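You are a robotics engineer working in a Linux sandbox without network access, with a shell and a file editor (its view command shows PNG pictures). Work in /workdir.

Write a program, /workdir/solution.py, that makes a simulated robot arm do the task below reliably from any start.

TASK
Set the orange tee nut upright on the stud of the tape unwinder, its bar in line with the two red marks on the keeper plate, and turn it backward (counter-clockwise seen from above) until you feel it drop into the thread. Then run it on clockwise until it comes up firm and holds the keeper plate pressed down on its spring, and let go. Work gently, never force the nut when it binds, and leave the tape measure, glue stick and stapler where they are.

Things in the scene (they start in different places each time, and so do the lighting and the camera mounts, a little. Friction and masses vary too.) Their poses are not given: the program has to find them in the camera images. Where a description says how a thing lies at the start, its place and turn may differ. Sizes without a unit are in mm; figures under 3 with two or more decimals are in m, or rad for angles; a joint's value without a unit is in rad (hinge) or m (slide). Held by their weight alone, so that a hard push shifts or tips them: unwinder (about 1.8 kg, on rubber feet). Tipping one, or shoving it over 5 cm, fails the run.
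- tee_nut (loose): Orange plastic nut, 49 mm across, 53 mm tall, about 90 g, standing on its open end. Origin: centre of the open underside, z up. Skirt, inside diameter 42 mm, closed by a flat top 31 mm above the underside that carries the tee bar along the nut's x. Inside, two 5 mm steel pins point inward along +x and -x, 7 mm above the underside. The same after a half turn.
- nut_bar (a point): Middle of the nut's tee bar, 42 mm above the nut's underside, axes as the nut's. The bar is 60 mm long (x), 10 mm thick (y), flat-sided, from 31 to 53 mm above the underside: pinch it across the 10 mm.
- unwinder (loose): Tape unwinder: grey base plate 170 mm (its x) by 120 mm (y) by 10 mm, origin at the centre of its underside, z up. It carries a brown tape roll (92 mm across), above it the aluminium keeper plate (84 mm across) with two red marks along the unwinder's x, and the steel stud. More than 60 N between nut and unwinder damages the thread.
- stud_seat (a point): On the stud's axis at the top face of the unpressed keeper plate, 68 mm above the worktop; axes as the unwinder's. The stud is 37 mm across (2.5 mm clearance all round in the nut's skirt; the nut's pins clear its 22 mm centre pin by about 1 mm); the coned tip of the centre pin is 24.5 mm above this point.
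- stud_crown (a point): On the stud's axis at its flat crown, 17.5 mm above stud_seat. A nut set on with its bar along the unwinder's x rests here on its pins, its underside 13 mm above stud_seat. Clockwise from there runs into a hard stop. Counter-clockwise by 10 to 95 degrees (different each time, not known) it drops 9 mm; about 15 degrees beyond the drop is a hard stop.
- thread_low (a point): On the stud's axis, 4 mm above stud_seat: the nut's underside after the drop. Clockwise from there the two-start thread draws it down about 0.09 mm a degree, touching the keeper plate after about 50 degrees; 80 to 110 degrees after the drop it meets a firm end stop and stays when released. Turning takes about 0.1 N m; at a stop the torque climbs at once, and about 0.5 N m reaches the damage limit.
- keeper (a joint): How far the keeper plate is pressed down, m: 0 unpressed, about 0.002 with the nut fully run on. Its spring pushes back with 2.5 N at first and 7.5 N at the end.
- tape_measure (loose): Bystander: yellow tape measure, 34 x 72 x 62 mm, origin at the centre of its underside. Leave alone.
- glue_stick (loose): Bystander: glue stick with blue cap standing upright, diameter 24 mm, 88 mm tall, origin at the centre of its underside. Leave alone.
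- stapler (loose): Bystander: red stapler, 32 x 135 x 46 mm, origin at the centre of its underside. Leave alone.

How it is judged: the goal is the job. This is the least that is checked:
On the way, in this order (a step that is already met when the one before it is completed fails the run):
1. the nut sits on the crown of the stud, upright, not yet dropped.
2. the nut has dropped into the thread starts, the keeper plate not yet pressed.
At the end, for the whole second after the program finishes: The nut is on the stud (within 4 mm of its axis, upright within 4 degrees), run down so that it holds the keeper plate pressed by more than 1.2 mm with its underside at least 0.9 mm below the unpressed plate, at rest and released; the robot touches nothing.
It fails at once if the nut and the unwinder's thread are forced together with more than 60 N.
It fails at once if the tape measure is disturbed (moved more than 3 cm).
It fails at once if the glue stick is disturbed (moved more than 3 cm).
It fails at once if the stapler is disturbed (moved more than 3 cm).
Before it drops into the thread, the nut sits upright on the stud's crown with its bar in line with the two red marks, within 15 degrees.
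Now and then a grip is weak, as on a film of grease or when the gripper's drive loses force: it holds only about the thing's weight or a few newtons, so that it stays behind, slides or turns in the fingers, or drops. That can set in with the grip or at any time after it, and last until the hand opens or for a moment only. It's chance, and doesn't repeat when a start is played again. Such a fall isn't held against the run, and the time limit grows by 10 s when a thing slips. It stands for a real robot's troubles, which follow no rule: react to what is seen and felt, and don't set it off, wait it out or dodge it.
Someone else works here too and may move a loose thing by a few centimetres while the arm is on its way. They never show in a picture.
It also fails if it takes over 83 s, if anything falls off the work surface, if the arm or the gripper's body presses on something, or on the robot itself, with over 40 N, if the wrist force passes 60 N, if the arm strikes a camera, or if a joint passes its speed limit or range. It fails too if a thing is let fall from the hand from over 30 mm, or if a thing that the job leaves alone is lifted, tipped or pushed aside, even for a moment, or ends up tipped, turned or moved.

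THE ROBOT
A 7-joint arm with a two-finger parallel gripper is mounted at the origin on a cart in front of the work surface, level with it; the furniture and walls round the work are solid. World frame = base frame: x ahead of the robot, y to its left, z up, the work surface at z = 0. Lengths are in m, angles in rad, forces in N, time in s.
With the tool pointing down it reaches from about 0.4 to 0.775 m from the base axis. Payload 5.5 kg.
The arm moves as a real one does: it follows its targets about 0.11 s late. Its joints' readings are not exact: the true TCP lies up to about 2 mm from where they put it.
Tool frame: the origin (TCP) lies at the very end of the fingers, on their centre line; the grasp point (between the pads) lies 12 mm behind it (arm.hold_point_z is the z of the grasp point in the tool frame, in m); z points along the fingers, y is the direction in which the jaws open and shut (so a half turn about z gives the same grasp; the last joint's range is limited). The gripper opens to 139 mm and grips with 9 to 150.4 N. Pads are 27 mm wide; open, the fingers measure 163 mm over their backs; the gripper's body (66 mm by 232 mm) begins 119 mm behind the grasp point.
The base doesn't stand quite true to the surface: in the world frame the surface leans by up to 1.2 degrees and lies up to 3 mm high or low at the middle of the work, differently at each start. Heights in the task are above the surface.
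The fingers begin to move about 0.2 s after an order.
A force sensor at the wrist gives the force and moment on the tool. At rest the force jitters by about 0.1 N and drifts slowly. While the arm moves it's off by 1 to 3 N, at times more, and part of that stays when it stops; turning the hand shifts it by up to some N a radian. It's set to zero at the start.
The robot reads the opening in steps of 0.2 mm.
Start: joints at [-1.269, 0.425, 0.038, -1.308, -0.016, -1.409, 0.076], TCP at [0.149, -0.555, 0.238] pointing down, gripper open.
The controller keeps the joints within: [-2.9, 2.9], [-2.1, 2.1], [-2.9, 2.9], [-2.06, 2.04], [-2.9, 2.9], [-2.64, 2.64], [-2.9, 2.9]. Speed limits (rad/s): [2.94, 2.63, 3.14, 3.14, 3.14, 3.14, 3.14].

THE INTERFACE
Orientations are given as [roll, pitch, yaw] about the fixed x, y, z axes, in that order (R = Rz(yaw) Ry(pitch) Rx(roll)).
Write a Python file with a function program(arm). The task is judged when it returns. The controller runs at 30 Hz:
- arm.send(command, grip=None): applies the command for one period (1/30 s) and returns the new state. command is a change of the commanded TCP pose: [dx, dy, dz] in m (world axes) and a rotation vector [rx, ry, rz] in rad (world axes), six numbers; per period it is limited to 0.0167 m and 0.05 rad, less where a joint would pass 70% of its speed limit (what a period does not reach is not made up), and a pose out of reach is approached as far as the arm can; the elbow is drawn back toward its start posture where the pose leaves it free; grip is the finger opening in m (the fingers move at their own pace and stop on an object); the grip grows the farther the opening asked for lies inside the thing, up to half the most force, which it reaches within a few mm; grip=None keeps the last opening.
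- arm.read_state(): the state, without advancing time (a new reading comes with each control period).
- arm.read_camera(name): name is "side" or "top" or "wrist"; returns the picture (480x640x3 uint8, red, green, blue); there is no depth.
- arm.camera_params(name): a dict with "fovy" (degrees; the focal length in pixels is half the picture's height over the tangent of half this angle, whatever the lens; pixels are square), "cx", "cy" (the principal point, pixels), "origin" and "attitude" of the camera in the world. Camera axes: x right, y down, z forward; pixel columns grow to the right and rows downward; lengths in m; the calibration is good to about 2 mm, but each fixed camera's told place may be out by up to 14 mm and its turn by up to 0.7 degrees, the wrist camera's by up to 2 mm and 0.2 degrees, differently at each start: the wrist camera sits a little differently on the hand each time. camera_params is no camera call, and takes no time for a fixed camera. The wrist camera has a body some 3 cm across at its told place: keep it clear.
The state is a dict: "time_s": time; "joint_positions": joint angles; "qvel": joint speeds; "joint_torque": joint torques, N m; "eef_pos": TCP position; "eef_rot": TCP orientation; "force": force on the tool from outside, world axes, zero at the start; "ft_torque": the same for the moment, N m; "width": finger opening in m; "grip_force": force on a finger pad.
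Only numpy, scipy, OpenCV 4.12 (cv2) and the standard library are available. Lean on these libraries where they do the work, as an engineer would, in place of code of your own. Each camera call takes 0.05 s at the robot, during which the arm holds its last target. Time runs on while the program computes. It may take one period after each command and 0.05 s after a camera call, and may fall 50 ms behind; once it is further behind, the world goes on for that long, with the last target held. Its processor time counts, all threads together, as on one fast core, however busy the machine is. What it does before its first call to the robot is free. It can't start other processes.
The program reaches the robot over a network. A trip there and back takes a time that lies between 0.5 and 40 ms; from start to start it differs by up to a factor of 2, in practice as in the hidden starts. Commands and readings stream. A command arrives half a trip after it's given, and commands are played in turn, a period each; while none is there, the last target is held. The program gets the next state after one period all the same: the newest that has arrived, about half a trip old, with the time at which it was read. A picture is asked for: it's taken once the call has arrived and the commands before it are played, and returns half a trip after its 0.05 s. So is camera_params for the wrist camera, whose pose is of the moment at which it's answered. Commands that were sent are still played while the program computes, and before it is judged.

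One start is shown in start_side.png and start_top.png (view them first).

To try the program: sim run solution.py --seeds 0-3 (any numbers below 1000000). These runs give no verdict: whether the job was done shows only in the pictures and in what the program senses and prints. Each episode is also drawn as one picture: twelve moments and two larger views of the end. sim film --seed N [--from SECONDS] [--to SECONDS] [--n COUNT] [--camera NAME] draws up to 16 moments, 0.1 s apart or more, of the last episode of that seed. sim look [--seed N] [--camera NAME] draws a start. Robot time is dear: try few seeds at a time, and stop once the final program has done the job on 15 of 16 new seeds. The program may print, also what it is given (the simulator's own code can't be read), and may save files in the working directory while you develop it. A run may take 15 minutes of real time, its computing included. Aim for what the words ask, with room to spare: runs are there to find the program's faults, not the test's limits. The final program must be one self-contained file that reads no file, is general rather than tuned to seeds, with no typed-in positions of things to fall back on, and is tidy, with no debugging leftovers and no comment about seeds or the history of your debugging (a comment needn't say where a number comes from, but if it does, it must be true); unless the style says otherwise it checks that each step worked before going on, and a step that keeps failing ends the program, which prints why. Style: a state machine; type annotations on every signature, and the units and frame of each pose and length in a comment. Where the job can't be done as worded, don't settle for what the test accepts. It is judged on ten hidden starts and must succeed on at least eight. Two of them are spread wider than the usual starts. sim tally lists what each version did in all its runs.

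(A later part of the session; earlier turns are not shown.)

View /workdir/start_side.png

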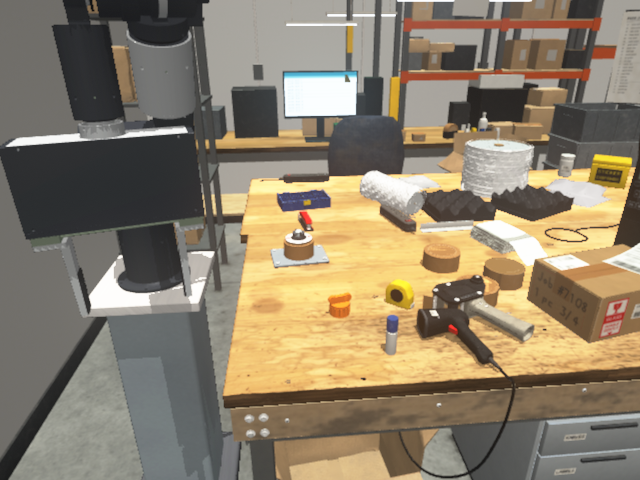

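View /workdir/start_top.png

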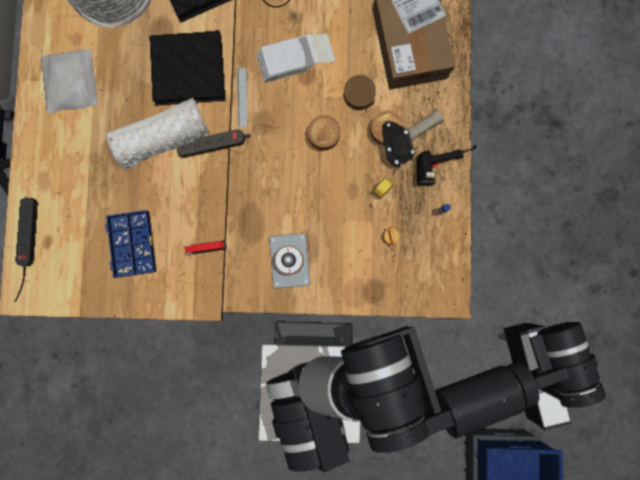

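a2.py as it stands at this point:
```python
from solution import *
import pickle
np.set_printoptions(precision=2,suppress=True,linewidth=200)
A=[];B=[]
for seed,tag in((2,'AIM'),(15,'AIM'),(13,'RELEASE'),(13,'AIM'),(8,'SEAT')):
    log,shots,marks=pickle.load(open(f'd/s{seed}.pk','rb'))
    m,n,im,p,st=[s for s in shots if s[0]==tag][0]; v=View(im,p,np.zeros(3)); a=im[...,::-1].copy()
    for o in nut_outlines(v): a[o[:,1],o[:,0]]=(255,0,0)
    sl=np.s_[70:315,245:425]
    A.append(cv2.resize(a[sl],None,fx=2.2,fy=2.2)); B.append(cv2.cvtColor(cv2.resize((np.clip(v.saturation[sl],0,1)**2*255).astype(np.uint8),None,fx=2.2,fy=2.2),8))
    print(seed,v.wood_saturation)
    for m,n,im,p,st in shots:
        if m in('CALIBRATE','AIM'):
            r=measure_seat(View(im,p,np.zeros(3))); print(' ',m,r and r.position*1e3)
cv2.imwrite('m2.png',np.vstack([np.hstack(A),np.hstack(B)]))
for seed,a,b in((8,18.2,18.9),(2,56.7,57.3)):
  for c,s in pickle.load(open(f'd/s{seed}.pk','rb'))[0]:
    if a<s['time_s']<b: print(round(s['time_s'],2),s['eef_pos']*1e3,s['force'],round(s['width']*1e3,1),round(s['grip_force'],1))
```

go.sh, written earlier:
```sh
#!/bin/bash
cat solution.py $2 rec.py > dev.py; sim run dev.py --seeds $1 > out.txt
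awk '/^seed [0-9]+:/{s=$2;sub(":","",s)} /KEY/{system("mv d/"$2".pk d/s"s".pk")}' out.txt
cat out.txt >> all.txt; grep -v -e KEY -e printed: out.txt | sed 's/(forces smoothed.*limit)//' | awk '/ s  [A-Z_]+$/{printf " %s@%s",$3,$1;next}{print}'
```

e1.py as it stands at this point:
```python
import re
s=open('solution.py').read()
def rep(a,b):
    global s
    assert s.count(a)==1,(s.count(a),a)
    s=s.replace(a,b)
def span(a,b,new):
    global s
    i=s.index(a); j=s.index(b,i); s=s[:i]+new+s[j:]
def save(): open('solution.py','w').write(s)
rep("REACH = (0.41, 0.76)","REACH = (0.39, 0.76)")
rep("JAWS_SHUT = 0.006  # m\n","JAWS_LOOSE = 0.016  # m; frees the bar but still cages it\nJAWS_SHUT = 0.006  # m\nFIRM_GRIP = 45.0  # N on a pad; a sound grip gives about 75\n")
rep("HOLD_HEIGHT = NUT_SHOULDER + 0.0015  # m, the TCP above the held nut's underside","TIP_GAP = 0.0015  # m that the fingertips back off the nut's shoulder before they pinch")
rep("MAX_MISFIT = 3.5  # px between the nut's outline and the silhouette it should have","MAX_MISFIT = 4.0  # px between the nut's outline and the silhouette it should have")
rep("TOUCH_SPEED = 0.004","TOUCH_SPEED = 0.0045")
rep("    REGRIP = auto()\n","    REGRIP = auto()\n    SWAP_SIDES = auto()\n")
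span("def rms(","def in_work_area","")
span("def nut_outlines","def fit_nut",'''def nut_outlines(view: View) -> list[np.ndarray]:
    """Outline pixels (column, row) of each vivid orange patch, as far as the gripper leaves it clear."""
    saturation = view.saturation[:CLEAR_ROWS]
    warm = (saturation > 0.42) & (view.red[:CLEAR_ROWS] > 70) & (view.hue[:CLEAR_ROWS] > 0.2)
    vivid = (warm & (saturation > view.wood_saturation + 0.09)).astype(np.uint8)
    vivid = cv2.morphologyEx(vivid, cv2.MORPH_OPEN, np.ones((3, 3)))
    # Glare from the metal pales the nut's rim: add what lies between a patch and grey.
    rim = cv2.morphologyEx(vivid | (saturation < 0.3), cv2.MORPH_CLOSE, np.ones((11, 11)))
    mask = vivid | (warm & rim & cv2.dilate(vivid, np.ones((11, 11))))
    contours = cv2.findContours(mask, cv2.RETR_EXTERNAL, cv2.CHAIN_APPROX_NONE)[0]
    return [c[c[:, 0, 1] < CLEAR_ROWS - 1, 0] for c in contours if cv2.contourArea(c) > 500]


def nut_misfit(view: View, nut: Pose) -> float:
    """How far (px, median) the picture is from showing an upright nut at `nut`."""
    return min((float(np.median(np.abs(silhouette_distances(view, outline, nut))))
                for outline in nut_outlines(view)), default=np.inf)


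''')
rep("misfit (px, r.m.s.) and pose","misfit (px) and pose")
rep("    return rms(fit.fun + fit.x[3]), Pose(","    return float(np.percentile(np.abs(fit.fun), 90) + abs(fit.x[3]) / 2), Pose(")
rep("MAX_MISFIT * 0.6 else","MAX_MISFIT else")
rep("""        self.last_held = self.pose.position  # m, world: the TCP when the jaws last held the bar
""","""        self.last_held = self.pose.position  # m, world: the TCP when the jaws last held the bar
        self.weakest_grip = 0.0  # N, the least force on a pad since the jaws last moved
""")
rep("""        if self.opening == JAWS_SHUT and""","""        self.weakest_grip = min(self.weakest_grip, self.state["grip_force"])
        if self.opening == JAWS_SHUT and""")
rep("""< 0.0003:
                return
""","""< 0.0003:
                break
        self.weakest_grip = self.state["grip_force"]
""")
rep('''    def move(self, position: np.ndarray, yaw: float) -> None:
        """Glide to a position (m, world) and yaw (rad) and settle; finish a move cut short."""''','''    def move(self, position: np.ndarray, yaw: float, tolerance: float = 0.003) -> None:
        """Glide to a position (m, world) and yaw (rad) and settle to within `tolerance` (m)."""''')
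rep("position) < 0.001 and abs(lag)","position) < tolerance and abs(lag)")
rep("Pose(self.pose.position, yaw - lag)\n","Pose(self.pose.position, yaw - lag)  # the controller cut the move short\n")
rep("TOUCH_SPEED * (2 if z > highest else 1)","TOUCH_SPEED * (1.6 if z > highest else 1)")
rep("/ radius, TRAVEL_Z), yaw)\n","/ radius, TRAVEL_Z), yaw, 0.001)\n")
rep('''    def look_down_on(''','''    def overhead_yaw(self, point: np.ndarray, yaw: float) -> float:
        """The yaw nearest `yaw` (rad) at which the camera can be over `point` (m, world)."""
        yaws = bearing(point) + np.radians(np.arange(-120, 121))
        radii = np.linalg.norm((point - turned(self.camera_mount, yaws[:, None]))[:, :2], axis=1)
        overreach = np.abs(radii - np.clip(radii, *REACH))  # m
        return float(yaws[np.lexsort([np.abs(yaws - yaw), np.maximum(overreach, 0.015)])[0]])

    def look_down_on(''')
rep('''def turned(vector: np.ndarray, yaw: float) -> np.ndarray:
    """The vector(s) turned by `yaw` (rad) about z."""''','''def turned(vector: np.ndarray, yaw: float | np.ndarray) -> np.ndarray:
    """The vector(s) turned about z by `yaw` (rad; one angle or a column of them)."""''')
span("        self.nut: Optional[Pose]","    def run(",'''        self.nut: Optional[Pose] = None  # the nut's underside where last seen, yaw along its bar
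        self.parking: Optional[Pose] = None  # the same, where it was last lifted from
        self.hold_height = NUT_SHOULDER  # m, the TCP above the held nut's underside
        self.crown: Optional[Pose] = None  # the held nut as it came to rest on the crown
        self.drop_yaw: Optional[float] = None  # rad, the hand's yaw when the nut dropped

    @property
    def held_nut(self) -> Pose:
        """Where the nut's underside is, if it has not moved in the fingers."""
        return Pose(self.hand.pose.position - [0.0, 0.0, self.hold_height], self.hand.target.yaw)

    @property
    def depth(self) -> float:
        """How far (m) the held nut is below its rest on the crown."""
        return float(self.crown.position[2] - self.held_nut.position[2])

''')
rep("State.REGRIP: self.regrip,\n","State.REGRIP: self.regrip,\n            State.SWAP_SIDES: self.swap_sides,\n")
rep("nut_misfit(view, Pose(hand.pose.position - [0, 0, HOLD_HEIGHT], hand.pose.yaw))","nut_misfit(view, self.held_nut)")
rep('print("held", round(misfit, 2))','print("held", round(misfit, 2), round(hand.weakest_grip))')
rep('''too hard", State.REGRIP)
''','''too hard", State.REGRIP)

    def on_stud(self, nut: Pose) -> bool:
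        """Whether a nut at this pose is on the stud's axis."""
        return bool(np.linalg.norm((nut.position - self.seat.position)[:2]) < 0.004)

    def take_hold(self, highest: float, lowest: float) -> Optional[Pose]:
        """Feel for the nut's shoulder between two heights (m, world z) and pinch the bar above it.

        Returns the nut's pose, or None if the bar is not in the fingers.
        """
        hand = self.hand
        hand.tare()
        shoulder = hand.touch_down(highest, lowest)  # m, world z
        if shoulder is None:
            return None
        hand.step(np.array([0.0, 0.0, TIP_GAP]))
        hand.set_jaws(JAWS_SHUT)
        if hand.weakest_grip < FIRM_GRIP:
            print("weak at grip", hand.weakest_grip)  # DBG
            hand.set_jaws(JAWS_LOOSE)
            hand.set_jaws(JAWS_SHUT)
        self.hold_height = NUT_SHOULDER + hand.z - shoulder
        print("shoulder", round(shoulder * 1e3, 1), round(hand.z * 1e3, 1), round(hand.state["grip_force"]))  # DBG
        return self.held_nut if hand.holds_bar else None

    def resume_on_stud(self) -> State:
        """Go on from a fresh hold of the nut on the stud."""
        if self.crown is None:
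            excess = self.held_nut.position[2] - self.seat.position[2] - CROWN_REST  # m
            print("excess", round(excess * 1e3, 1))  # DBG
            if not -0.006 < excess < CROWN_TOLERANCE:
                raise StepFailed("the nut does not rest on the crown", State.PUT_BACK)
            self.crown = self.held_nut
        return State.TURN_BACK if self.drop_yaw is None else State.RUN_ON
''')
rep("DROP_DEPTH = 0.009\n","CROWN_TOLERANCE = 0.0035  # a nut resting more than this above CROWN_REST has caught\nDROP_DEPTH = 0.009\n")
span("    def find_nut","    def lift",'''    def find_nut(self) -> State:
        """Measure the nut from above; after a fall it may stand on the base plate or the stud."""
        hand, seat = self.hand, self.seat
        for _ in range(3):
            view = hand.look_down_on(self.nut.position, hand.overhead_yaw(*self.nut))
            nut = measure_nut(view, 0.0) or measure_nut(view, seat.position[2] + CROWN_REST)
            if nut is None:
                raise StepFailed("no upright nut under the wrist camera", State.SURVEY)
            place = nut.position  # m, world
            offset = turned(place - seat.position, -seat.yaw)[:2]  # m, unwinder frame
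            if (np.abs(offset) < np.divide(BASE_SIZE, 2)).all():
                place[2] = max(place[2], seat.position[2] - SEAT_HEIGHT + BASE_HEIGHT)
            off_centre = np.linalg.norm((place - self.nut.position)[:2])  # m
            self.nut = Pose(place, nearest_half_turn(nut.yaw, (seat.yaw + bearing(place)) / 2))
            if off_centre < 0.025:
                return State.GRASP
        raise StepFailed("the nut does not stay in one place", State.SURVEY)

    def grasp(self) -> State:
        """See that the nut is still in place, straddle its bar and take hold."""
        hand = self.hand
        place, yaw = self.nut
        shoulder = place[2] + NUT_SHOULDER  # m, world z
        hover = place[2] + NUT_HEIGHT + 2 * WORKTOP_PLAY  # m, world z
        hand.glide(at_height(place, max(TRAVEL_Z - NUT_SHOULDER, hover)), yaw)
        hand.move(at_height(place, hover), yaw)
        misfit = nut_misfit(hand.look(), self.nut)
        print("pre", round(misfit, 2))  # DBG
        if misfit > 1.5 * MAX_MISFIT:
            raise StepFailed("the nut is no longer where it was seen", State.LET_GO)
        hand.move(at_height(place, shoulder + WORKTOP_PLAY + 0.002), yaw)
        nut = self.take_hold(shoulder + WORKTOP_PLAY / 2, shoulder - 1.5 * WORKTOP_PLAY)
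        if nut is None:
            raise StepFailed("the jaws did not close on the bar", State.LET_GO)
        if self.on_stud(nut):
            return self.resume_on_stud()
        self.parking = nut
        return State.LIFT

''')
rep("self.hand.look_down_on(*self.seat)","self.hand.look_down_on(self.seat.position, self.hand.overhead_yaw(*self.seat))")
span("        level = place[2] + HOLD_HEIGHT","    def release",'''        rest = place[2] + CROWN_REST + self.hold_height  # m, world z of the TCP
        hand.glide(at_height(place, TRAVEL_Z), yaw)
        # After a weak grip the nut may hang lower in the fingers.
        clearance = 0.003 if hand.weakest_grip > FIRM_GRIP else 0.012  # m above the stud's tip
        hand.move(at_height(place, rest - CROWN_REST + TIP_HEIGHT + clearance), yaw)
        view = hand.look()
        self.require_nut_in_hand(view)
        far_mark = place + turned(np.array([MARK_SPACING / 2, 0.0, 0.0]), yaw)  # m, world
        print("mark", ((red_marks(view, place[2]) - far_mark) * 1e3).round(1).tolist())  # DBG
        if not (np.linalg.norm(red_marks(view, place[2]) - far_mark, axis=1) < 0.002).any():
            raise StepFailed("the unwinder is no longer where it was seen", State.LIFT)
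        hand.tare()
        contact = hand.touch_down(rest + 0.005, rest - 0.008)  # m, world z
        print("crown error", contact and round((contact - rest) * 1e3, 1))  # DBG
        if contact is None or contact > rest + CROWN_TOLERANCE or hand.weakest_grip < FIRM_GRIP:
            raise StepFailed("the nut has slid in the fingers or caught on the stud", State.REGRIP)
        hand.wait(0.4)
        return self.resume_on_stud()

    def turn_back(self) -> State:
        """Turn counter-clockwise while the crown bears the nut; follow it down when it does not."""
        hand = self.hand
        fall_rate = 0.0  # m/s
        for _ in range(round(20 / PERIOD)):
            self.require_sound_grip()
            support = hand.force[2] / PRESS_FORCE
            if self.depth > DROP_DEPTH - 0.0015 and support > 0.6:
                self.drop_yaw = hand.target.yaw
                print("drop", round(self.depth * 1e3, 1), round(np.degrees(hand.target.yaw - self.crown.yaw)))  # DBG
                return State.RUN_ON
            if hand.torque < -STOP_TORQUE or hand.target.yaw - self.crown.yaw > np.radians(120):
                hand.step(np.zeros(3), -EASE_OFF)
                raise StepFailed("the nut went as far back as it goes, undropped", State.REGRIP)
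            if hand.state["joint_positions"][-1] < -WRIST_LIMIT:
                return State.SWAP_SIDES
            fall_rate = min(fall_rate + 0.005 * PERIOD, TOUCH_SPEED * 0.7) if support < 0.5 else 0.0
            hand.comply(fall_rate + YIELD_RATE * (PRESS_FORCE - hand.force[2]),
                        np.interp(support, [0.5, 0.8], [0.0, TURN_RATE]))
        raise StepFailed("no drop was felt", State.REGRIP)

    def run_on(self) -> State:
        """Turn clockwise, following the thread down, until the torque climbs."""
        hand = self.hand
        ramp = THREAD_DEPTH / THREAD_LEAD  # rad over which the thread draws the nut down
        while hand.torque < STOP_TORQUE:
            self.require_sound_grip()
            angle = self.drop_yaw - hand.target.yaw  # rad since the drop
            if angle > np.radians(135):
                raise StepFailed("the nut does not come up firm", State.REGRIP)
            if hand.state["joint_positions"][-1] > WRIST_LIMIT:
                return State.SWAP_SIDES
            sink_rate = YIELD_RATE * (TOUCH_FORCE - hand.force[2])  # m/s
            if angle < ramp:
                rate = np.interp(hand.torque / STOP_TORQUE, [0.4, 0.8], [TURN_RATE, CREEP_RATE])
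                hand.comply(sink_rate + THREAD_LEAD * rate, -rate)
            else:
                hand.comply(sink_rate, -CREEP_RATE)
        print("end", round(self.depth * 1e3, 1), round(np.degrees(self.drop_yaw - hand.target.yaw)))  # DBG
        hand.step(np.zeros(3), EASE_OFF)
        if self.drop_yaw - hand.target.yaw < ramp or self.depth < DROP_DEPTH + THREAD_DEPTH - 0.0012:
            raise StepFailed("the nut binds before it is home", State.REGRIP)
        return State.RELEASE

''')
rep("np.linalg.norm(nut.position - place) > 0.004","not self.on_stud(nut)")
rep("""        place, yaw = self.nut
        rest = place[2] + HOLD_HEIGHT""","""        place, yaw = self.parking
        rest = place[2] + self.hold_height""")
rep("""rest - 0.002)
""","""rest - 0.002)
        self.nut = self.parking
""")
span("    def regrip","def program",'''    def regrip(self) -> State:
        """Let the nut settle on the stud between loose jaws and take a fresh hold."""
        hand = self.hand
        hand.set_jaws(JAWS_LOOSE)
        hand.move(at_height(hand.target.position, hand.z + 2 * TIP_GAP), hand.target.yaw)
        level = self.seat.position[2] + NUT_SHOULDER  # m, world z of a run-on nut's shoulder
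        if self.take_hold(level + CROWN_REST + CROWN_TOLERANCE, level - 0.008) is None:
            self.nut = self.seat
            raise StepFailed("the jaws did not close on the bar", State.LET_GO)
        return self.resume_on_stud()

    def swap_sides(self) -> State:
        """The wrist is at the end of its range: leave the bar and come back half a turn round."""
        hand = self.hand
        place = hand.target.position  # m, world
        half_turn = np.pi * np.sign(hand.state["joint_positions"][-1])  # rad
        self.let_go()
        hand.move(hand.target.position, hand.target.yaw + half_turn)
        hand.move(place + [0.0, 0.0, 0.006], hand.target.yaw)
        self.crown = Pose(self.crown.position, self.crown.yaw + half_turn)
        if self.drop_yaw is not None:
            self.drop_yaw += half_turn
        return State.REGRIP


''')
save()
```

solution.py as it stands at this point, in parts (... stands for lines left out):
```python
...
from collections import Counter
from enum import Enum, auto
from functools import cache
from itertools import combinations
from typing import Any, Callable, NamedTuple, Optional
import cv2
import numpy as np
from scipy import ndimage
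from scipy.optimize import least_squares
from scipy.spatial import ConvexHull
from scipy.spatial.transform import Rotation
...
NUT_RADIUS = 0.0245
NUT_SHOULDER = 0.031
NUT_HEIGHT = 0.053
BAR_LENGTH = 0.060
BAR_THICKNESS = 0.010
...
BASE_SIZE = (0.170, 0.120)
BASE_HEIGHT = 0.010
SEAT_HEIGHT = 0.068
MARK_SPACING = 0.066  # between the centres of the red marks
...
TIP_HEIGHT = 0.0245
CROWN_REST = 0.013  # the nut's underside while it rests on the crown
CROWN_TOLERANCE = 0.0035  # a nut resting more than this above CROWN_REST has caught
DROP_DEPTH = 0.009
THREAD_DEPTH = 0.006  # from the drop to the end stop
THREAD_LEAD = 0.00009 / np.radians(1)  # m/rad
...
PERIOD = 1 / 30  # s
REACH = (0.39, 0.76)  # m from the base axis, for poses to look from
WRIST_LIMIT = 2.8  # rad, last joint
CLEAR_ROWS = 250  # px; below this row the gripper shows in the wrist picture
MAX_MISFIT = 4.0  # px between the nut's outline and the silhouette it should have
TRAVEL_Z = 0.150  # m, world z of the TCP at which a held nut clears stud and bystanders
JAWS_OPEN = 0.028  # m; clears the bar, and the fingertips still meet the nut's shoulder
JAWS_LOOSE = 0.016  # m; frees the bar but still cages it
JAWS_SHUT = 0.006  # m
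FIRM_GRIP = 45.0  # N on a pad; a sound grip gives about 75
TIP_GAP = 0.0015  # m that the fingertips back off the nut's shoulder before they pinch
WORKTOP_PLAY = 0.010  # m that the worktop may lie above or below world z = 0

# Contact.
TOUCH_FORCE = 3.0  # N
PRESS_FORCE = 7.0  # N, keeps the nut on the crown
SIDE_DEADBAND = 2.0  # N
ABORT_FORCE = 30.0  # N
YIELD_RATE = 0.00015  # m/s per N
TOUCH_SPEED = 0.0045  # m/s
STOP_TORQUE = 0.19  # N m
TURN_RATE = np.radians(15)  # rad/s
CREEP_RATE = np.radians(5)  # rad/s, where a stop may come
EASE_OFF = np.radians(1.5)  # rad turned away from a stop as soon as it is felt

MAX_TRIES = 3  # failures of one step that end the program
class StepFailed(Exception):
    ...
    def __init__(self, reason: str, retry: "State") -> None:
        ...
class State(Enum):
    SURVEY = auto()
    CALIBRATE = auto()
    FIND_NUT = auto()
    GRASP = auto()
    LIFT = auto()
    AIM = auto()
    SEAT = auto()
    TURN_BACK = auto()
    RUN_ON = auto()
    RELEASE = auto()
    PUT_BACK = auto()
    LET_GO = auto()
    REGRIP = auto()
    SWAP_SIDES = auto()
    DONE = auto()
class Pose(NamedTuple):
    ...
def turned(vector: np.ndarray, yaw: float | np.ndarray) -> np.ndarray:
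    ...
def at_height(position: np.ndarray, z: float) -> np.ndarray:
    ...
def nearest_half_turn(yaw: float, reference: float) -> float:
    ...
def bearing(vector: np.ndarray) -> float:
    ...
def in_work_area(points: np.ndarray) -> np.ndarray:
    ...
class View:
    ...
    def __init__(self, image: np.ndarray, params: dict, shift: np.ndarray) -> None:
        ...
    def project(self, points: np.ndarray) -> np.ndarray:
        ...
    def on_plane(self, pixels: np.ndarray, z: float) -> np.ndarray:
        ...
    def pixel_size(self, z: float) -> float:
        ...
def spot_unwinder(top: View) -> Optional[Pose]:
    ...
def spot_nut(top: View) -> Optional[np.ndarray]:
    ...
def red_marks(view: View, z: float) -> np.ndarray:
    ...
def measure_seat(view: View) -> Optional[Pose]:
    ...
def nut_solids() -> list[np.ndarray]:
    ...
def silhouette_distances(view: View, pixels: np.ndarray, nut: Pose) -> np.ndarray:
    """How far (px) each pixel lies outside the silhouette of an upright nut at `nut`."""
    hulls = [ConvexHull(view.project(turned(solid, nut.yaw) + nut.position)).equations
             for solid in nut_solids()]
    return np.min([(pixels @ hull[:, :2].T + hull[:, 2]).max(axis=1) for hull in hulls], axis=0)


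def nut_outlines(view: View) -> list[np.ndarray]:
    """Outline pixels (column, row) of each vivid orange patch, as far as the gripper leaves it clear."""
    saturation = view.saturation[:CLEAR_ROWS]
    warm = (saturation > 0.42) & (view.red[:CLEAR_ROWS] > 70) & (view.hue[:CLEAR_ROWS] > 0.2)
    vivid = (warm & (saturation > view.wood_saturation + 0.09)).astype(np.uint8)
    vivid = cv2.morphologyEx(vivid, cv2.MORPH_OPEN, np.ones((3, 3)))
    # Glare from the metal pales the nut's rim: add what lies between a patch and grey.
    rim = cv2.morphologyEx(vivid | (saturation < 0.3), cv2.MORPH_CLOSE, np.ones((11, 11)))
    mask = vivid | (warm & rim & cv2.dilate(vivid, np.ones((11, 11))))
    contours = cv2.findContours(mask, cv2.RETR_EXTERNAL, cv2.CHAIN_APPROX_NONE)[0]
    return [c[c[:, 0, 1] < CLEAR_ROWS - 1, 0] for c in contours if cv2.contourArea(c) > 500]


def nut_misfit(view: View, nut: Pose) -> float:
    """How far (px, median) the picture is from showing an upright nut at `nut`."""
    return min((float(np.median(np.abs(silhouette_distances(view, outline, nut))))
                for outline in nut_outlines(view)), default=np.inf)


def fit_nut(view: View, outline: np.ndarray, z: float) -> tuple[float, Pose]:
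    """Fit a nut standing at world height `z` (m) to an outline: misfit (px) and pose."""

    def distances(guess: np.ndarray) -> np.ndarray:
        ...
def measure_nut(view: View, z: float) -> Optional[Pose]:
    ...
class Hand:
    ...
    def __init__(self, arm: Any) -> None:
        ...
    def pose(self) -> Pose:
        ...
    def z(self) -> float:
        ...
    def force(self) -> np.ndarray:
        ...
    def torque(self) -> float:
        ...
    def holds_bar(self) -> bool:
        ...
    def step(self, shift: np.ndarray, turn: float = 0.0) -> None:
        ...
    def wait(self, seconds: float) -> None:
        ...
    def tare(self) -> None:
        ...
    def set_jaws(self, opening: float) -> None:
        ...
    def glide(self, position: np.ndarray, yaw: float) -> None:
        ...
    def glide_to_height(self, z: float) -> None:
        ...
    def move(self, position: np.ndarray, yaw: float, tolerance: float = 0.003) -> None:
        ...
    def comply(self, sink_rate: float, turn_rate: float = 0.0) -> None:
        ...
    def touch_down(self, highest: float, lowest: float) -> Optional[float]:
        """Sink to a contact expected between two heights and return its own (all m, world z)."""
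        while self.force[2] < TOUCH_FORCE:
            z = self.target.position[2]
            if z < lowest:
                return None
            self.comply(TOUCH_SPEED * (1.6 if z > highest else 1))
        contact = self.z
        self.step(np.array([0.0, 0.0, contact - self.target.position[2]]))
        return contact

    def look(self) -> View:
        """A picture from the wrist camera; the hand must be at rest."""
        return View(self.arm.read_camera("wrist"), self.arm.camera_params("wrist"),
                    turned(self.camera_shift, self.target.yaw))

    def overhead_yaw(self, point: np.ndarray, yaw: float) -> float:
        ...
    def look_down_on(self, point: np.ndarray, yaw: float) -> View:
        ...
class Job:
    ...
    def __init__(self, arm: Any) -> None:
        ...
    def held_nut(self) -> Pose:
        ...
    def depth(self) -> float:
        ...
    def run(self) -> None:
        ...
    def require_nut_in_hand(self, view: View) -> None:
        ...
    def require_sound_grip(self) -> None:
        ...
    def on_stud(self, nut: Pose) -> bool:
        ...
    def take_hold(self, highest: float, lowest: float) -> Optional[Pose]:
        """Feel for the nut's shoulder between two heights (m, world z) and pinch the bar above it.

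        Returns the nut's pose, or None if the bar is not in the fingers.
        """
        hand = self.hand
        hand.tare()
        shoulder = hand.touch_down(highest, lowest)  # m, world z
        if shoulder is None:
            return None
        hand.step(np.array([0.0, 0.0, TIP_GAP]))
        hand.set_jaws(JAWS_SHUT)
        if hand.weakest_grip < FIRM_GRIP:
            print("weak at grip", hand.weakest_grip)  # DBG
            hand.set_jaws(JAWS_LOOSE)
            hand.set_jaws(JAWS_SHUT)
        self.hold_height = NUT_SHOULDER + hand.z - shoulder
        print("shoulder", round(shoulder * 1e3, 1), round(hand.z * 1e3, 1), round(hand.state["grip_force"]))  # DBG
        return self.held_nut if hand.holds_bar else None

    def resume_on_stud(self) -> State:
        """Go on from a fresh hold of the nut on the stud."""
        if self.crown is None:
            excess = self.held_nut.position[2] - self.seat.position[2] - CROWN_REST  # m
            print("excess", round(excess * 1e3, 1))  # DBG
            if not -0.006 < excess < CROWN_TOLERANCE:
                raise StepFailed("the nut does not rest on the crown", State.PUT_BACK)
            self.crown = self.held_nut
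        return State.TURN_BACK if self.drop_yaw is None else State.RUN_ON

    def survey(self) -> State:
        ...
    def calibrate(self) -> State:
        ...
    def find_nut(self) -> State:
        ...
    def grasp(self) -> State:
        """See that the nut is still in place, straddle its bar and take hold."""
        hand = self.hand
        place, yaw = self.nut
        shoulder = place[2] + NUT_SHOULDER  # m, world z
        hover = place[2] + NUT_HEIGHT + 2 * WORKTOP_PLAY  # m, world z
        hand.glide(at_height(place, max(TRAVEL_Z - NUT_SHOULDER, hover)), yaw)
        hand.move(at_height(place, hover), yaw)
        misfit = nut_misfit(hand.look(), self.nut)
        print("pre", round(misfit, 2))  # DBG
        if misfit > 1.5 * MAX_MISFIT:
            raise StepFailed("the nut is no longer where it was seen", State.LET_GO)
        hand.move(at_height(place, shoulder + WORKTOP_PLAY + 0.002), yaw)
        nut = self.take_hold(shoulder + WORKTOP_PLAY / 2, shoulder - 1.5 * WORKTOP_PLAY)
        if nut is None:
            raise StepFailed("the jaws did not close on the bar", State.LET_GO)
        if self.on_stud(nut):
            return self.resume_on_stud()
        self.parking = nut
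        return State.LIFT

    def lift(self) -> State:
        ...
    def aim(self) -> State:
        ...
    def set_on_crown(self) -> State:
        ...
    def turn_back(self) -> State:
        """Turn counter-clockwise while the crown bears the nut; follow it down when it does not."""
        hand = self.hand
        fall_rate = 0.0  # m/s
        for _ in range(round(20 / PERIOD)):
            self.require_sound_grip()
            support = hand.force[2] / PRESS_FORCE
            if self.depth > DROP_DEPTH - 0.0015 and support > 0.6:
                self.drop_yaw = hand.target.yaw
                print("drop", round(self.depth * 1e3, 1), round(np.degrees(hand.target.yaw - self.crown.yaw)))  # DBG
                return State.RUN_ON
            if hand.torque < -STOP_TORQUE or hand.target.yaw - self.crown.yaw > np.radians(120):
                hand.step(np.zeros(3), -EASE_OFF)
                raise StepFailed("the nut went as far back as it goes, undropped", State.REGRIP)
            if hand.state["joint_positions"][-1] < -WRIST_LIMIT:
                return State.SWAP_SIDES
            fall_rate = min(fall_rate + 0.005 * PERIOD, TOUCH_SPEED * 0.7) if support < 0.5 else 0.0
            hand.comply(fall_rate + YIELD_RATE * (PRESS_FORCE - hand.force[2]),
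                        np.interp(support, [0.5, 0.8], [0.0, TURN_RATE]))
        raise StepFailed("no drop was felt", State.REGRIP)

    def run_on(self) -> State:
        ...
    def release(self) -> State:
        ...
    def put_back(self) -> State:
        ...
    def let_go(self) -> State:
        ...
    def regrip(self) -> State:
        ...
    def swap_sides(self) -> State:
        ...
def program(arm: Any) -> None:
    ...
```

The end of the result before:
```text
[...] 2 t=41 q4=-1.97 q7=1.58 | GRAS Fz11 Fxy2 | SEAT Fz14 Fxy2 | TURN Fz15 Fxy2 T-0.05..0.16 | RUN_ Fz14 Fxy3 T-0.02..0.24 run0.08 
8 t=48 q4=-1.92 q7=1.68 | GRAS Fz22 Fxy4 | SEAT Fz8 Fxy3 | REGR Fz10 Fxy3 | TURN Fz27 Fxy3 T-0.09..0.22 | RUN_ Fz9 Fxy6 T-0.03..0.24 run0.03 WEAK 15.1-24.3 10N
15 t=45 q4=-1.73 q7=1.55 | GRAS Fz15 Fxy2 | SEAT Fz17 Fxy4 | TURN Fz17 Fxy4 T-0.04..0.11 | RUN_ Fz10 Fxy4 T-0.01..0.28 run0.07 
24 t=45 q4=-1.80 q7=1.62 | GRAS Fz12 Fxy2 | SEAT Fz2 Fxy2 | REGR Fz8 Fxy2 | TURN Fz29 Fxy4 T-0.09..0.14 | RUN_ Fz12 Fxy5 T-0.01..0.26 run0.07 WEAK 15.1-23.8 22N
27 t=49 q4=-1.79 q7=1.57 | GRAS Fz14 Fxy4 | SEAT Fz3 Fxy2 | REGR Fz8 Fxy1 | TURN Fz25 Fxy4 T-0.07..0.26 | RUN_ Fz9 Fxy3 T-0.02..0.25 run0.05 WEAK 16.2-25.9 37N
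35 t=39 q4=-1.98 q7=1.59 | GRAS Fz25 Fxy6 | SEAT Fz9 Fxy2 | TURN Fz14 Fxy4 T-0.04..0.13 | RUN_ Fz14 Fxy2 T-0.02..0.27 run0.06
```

```bash
cd /workdir; python3 plot.py 27,35 SEAT; sed -i "s/for seed,tag in.*/for seed,tag in((15,'RELEASE'),(15,'AIM'),(2,'RELEASE'),(2,'SEAT'),(35,'GRASP')):/; /^for seed,a,b/,\$d" a2.py; python3 a2.py >/dev/null; python3 - <<'E'
import pickle,numpy as np
np.set_printoptions(precision=2,suppress=True,linewidth=200)
log=pickle.load(open('/workdir/d/s35.pk','rb'))[0];p0=log[0][1]['eef_pos']
for c,s in log:
    if 13.2<s['time_s']<14.2: print(round(s['time_s'],2),round((p0+c[:3])[2]*1e3,2),round(s['eef_pos'][2]*1e3,2),s['force'],round(s['width']*1e3,1),round(s['grip_force']))
E
```

View /workdir/m.png

View /workdir/m2.png

```text
13.22 29.97 30.98 [-0.06  0.2   0.08] 27.9 0
13.25 29.82 30.85 [-0.06 -0.01 -0.02] 27.9 0
13.28 29.67 30.72 [-0.02 -0.08  0.06] 27.9 0
13.32 29.52 30.61 [-0.02 -0.08  0.29] 27.9 0
13.35 29.37 30.45 [-0.13  0.06  0.01] 27.9 0
13.38 29.22 30.26 [-0.3   0.14  0.02] 27.9 0
13.42 29.07 30.04 [0.01 0.09 0.07] 27.9 0
13.45 28.92 29.82 [-0.   -0.   -0.16] 27.9 0
13.48 28.77 29.61 [ 0.27 -0.21  0.1 ] 27.9 0
13.52 28.62 29.41 [ 0.23 -0.17 -0.15] 27.9 0
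13.55 28.47 29.24 [-0.23  0.41  4.75] 27.9 3
13.58 29.25 29.17 [-0.4   2.42 13.28] 27.9 7
13.62 30.75 29.14 [-1.26  3.6  17.71] 27.9 9
13.65 30.75 29.12 [-1.58  4.94 22.18] 27.9 11
13.68 30.75 29.1 [-1.79  5.81 24.64] 27.9 12
13.72 30.75 29.15 [ 0.21  3.1  13.97] 27.9 7
13.75 30.75 29.28 [-0.19  0.78  2.28] 27.9 1
13.78 30.75 29.43 [-0.07 -0.03  0.33] 27.9 0
13.82 30.75 29.52 [ 0.14 -0.18  0.11] 27.9 0
13.85 30.75 29.6 [ 0.01 -0.04  0.09] 27.9 0
13.88 30.75 29.68 [-0.08 -0.02  0.01] 25.9 0
13.92 30.75 29.78 [-0.06  0.14  0.01] 19.8 0
13.95 30.75 29.92 [ 0.08 -0.02  0.11] 13.1 0
13.98 30.75 30.01 [-1.13 -0.22  0.9 ] 9.8 54
14.02 30.75 30.12 [-0.18  0.04 -0.53] 9.8 75
14.05 30.75 30.2 [ 0.17 -0.01 -0.78] 9.8 75
14.08 30.75 30.28 [ 0.07 -0.1  -0.8 ] 9.8 75
14.12 30.75 30.39 [ 0.04  0.05 -0.98] 9.8 75
14.15 31.08 30.44 [ 0.23 -0.06 -0.77] 9.8 75
14.18 32.06 30.53 [ 0.19  0.01 -0.82] 9.8 75
```

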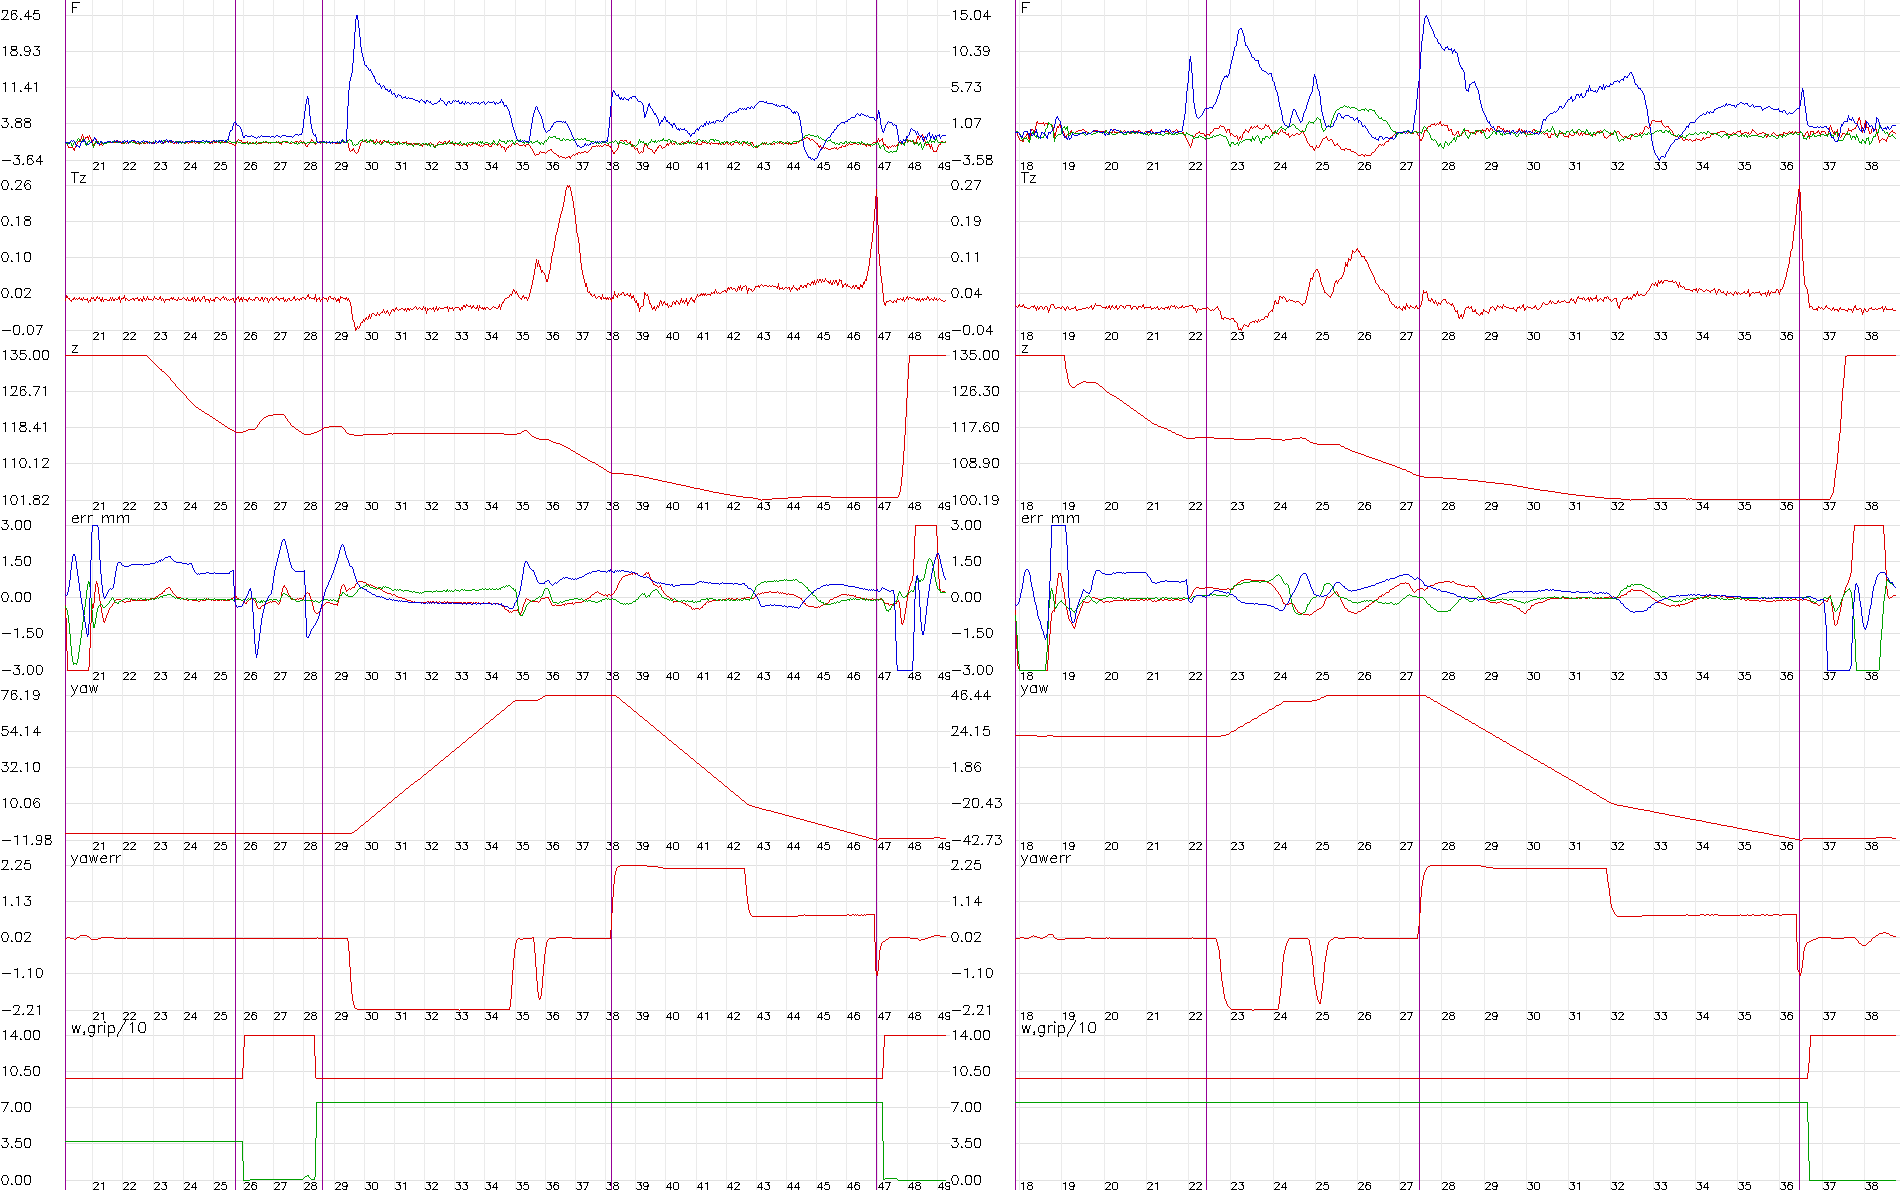

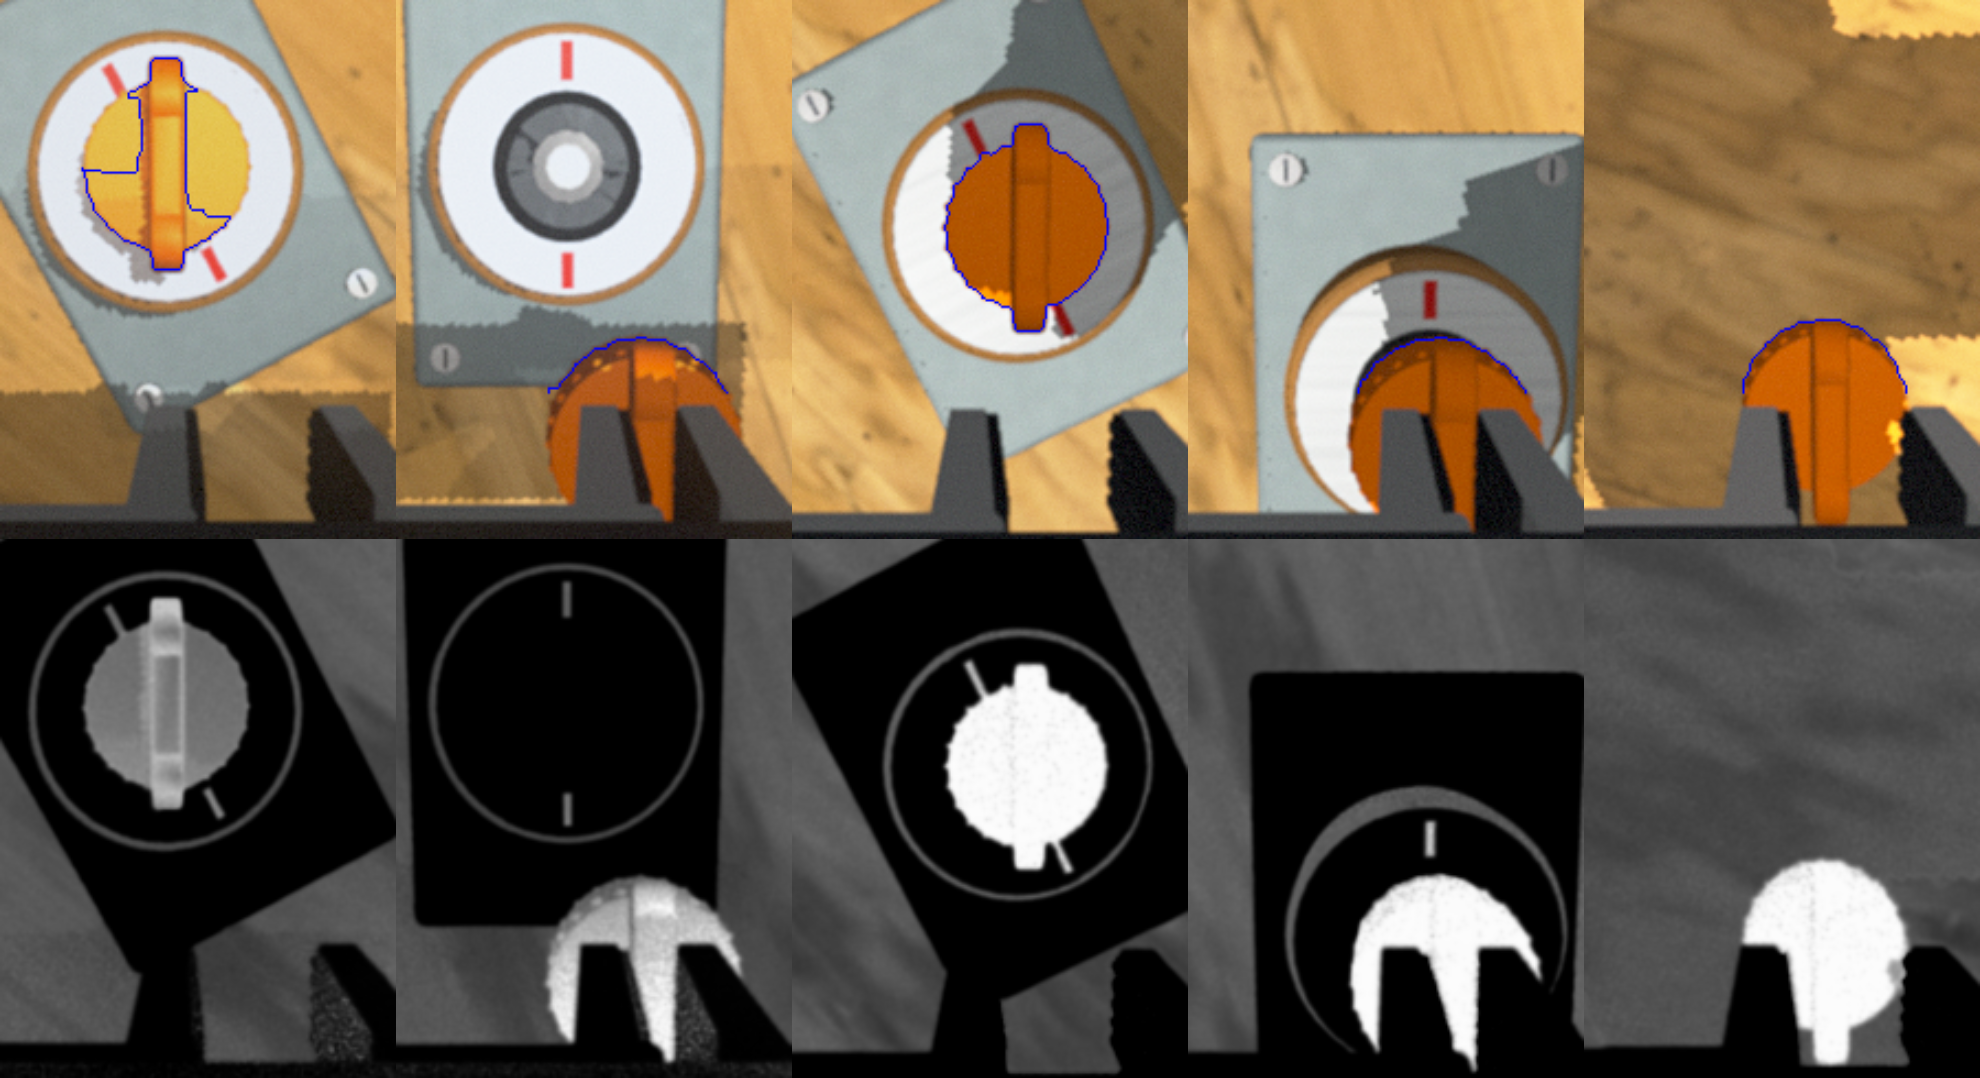

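```bash
cd /workdir; cat ed.py - > e2.py <<'E'
span("def nut_outlines","def nut_misfit",'''def nut_outlines(view: View) -> list[np.ndarray]:
    """Outline pixels (column, row) of the nut-sized orange patches, as far as they are in sight.

    Glare pales the nut, so patches are cut at several saturations: well above the wood's,
    just above it, and just above the metal's.
    """
    orange = ((view.red > 70) & (view.hue > 0.2))[:CLEAR_ROWS]
    outlines = []
    for level in (view.wood_saturation + 0.1, view.wood_saturation + 0.045, 0.42):
        mask = (orange & (view.saturation[:CLEAR_ROWS] > level)).astype(np.uint8)
        mask = cv2.morphologyEx(mask, cv2.MORPH_OPEN, np.ones((3, 3)))
        contours = cv2.findContours(mask, cv2.RETR_LIST, cv2.CHAIN_APPROX_NONE)[0]
        outlines += [contour[contour[:, 0, 1] < CLEAR_ROWS - 1, 0] for contour in contours
                     if 500 < -cv2.contourArea(contour, oriented=True) < 8000]  # px^2, no holes
    return outlines


''')
rep("TOUCH_SPEED = 0.0045","TOUCH_SPEED = 0.0035")
rep("(1.6 if z > highest","(2 if z > highest")
rep("shoulder + WORKTOP_PLAY / 2,","shoulder + 0.6 * WORKTOP_PLAY,")
rep('''    def look(self)''','''    def bear_down(self) -> None:
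        """Ease down until most of the pressing force is borne."""
        for _ in range(round(3 / PERIOD)):
            if self.force[2] > 0.6 * PRESS_FORCE:
                return
            self.comply(YIELD_RATE * (PRESS_FORCE - self.force[2]))

    def look(self)''')
rep('''of the nut on the stud."""
''','''of the nut on the stud."""
        self.hand.bear_down()
''')
rep("""TIP_GAP]))
        hand.set_jaws""","""TIP_GAP]))
        hand.wait(0.2)
        hand.set_jaws""")
span("            fall_rate = min(",'        raise StepFailed("no drop','''            fall_rate = min(fall_rate + 0.004 * PERIOD, 0.7 * TOUCH_SPEED) if support < 0.5 else 0.0
            # On the edge of the thread start the pins urge the nut on: give way to that, too.
            turn_rate = max(np.interp(support, [0.5, 0.8], [0.0, TURN_RATE]),
                            np.interp(hand.torque / STOP_TORQUE, [0.2, 0.6], [0.0, CREEP_RATE]))
            hand.comply(fall_rate + YIELD_RATE * (PRESS_FORCE - hand.force[2]), turn_rate)
''')
save()
E
python3 e2.py; cat > a3.py <<'E'
from solution import *
import pickle,glob,time
for f in sorted(glob.glob('d/s*.pk')):
    log,shots,marks=pickle.load(open(f,'rb')); print(f); h=[]
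    for m,n,im,p,st in shots:
        v=View(im,p,np.zeros(3))
        if m=='FIND_NUT': measure_nut(v,0)
        if m=='RELEASE': print('R',end=' ');measure_nut(v,.068)
        if m in('LIFT','AIM','SEAT'): h.append(round(nut_misfit(v,Pose(st['eef_pos']-[0,0,.032],st['eef_rot'][2])),1))
    print(h)
E
python3 a3.py | tr '\n' ' ' | sed 's/d\/s/\n/g; s/nut fit//g'
cat > drop.py <<'E'

# test rig: lets the nut fall out of the fingers once, DELAY s after LIFT begins
_step=Hand.step; _lift=Job.lift; _T={}
def lift(self):
    _T.setdefault('t',self.hand.state['time_s']+DELAYS[int(abs(self.arm.camera_params("top")["origin"][0])*1e6)%len(DELAYS)]); return _lift(self)
def step(self,shift,turn=0.0):
    o=self.opening
    if 't' in _T and 0<self.state['time_s']-_T['t']<.25: self.opening=.0106
    _step(self,shift,turn); self.opening=o
Hand.step=step; Job.lift=lift
E
for p in 29:0.7 30:1.9 31:2.9 4:3.9; do (cat drop.py; echo "DELAYS=[${p#*:}]") > x.py; ./go.sh ${p%:*} x.py; done
```

```text

1.pk  [1.02, 39.04, 4.49, 32.94]  [0.99, 14.3, 1.57, 13.52] R  [1.74, 1.69, 20.18, 1.31, 20.91] [2.6, 1.7] 
13.pk  [1.12, 14.08, 20.55, 1.39, 14.05]  [0.97, 15.29, 47.07, 1.45, 15.46] R  [1.84, 1.73, 259.13, 17.24, 1.58] R  [1.83, 1.81, 64.0, 17.3, 1.5] R  [1.83, 1.78, 17.3, 1.52] [2.0, 1.1, 1.2] 
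15.pk  [9.76, 1.14, 23.47] R  [22.21, 2.04, 1.58] R  [21.86, 1.97, 1.48] R  [21.93, 1.88, 1.6] [2.2, 1.3, 1.6] 
2.pk  [1.02, 15.45, 1.28, 16.13] R  [1.93, 1.98, 1.45] [1.2, 1.0, 0.7] 
24.pk  [1.07, 1.37, 22.1]  [11.94, 1.02, 15.24, 2.28, 35.12] R  [1.7, 23.12, 22.19, 1.61, 26.8, 1.36] [4.8, 3.1, 4.3] 
27.pk  [1.05, 17.1, 17.15, 18.95, 1.28, 41.44, 17.32]  [0.74, 1.13] R  [1.57, 1.52, 23.96, 1.2] [1.1, 1.9, 0.9] 
35.pk  [0.89, 1.2, 16.25] R  [1.61, 1.51, 12.73, 1.32] [0.4, 2.0, 1.1] 
8.pk  [1.24, 1.62] R  [1.86, 1.7, 22.51, 1.46] [1.7, 0.6, 1.3] 
seed 29: ran (51.28 s, 0.29 s of it while the program computed)
  peaks : {'wrist_N': 19.98, 'joint_speed': 0.5}
 SURVEY@0.0 CALIBRATE@0.0 [shift [ 0.7 -1.2]] FIND_NUT@5.5 [nut fit [1.19, 1.52, 31.9]] GRASP@6.9 [pre 0.77] [shoulder 34.2 36.0 75] LIFT@12.6 [LIFT failed: the nut has left the fingers] LET_GO@13.9 FIND_NUT@14.8 [nut fit [1.33, 1.75, 29.08]] [nut fit [1.26, 1.66, 22.62]] GRASP@17.0 [pre 0.64] [shoulder 33.6 35.4 75] LIFT@22.9 [held 1.04 75] AIM@24.1 [held 1.43 75] SEAT@25.6 [held 0.84 75] [mark [[-0.0, -0.5, 0.0]]] [crown error -0.3] [excess -0.4] TURN_BACK@31.0 [drop 8.7 32] RUN_ON@37.6 [end 14.7 94] RELEASE@47.4 [nut fit [2.01, 1.78, 1.51, 19.67]] [final [-0.3 -0.2  0. ]] [The nut is run home and released.]1 run

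seed 30: ran (38.11 s, 0.61 s of it while the program computed)
  peaks : {'wrist_N': 13.33, 'joint_speed': 0.51}
 SURVEY@0.0 CALIBRATE@0.0 [shift [ 0.2 -1.3]] FIND_NUT@5.3 [nut fit [0.85, 1.14, 39.24, 26.87]] GRASP@7.0 [pre 0.7] [shoulder 30.2 31.9 75] LIFT@13.8 [held 1.0 75] AIM@15.1 [AIM failed: the nut has left the fingers] LET_GO@16.7 FIND_NUT@17.6 [nut fit [8.87, 8.76, 14.67]] [nut fit [11.54, 11.65, 11.23]] [FIND_NUT failed: no upright nut under the wrist camera] SURVEY@19.7 FIND_NUT@22.9 [nut fit [8.95, 9.26, 8.83, 16.48, 18.99]] [nut fit [6.94, 6.78, 18.92, 11.87, 23.29]] [FIND_NUT failed: no upright nut under the wrist camera] SURVEY@27.1 FIND_NUT@31.5 [nut fit [8.94, 9.31, 9.16, 12.55, 18.72]] [nut fit [7.1, 6.85, 17.9, 14.26, 23.14]] [FIND_NUT failed: no upright nut under the wrist camera] [Giving up: FIND_NUT failed 3 times.]1 run

seed 31: ran (62.51 s, 0.27 s of it while the program computed)
  peaks : {'wrist_N': 12.32, 'joint_speed': 0.5}; upsets: ['tee_nut was moved 18 mm at 1.7 s']
 SURVEY@0.0 CALIBRATE@0.0 [shift [-1.2  1. ]] FIND_NUT@5.8 [nut fit [0.87, 1.15, 27.95]] GRASP@7.4 [pre 0.39] [shoulder 31.0 33.1 75] LIFT@14.0 [held 0.55 22] AIM@15.2 [held 0.7 22] SEAT@17.1 [SEAT failed: the nut has left the fingers] LET_GO@18.6 FIND_NUT@19.6 [nut fit [1.35, 1.11, 17.75]] [nut fit [0.94, 1.07, 22.68]] GRASP@24.4 [pre 0.42] [shoulder 30.0 32.0 75] LIFT@31.4 [held 0.81 75] AIM@32.6 [held 1.06 75] SEAT@34.6 [held 0.6 75] [mark [[0.1, 0.0, 0.0]]] [crown error 0.0] [excess -0.1] TURN_BACK@40.9 [drop 9.1 70] RUN_ON@49.1 [end 14.7 92] RELEASE@58.6 [nut fit [1.97, 1.84, 1.53, 19.9]] [final [-0.3 -0.2  0. ]] [The nut is run home and released.]1 run

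seed 4: stopped at 19.16 s: the force at the wrist passed 60 N (19.16 s, 0.06 s of it while the program computed)
  peaks : {'wrist_N': 60.51, 'joint_speed': 0.58}
 SURVEY@0.0 CALIBRATE@0.0 [shift [-0.6 -1.2]] FIND_NUT@5.5 [nut fit [0.97, 1.4, 26.02]] GRASP@7.2 [pre 1.55] [shoulder 35.1 36.6 75] LIFT@13.0 [held 2.48 75] AIM@14.3 [held 1.72 75] SEAT@16.0 [RESYNC [ 0.00041602 -0.00362149  0.00258213] 0.0006009592629920846]1 run
```

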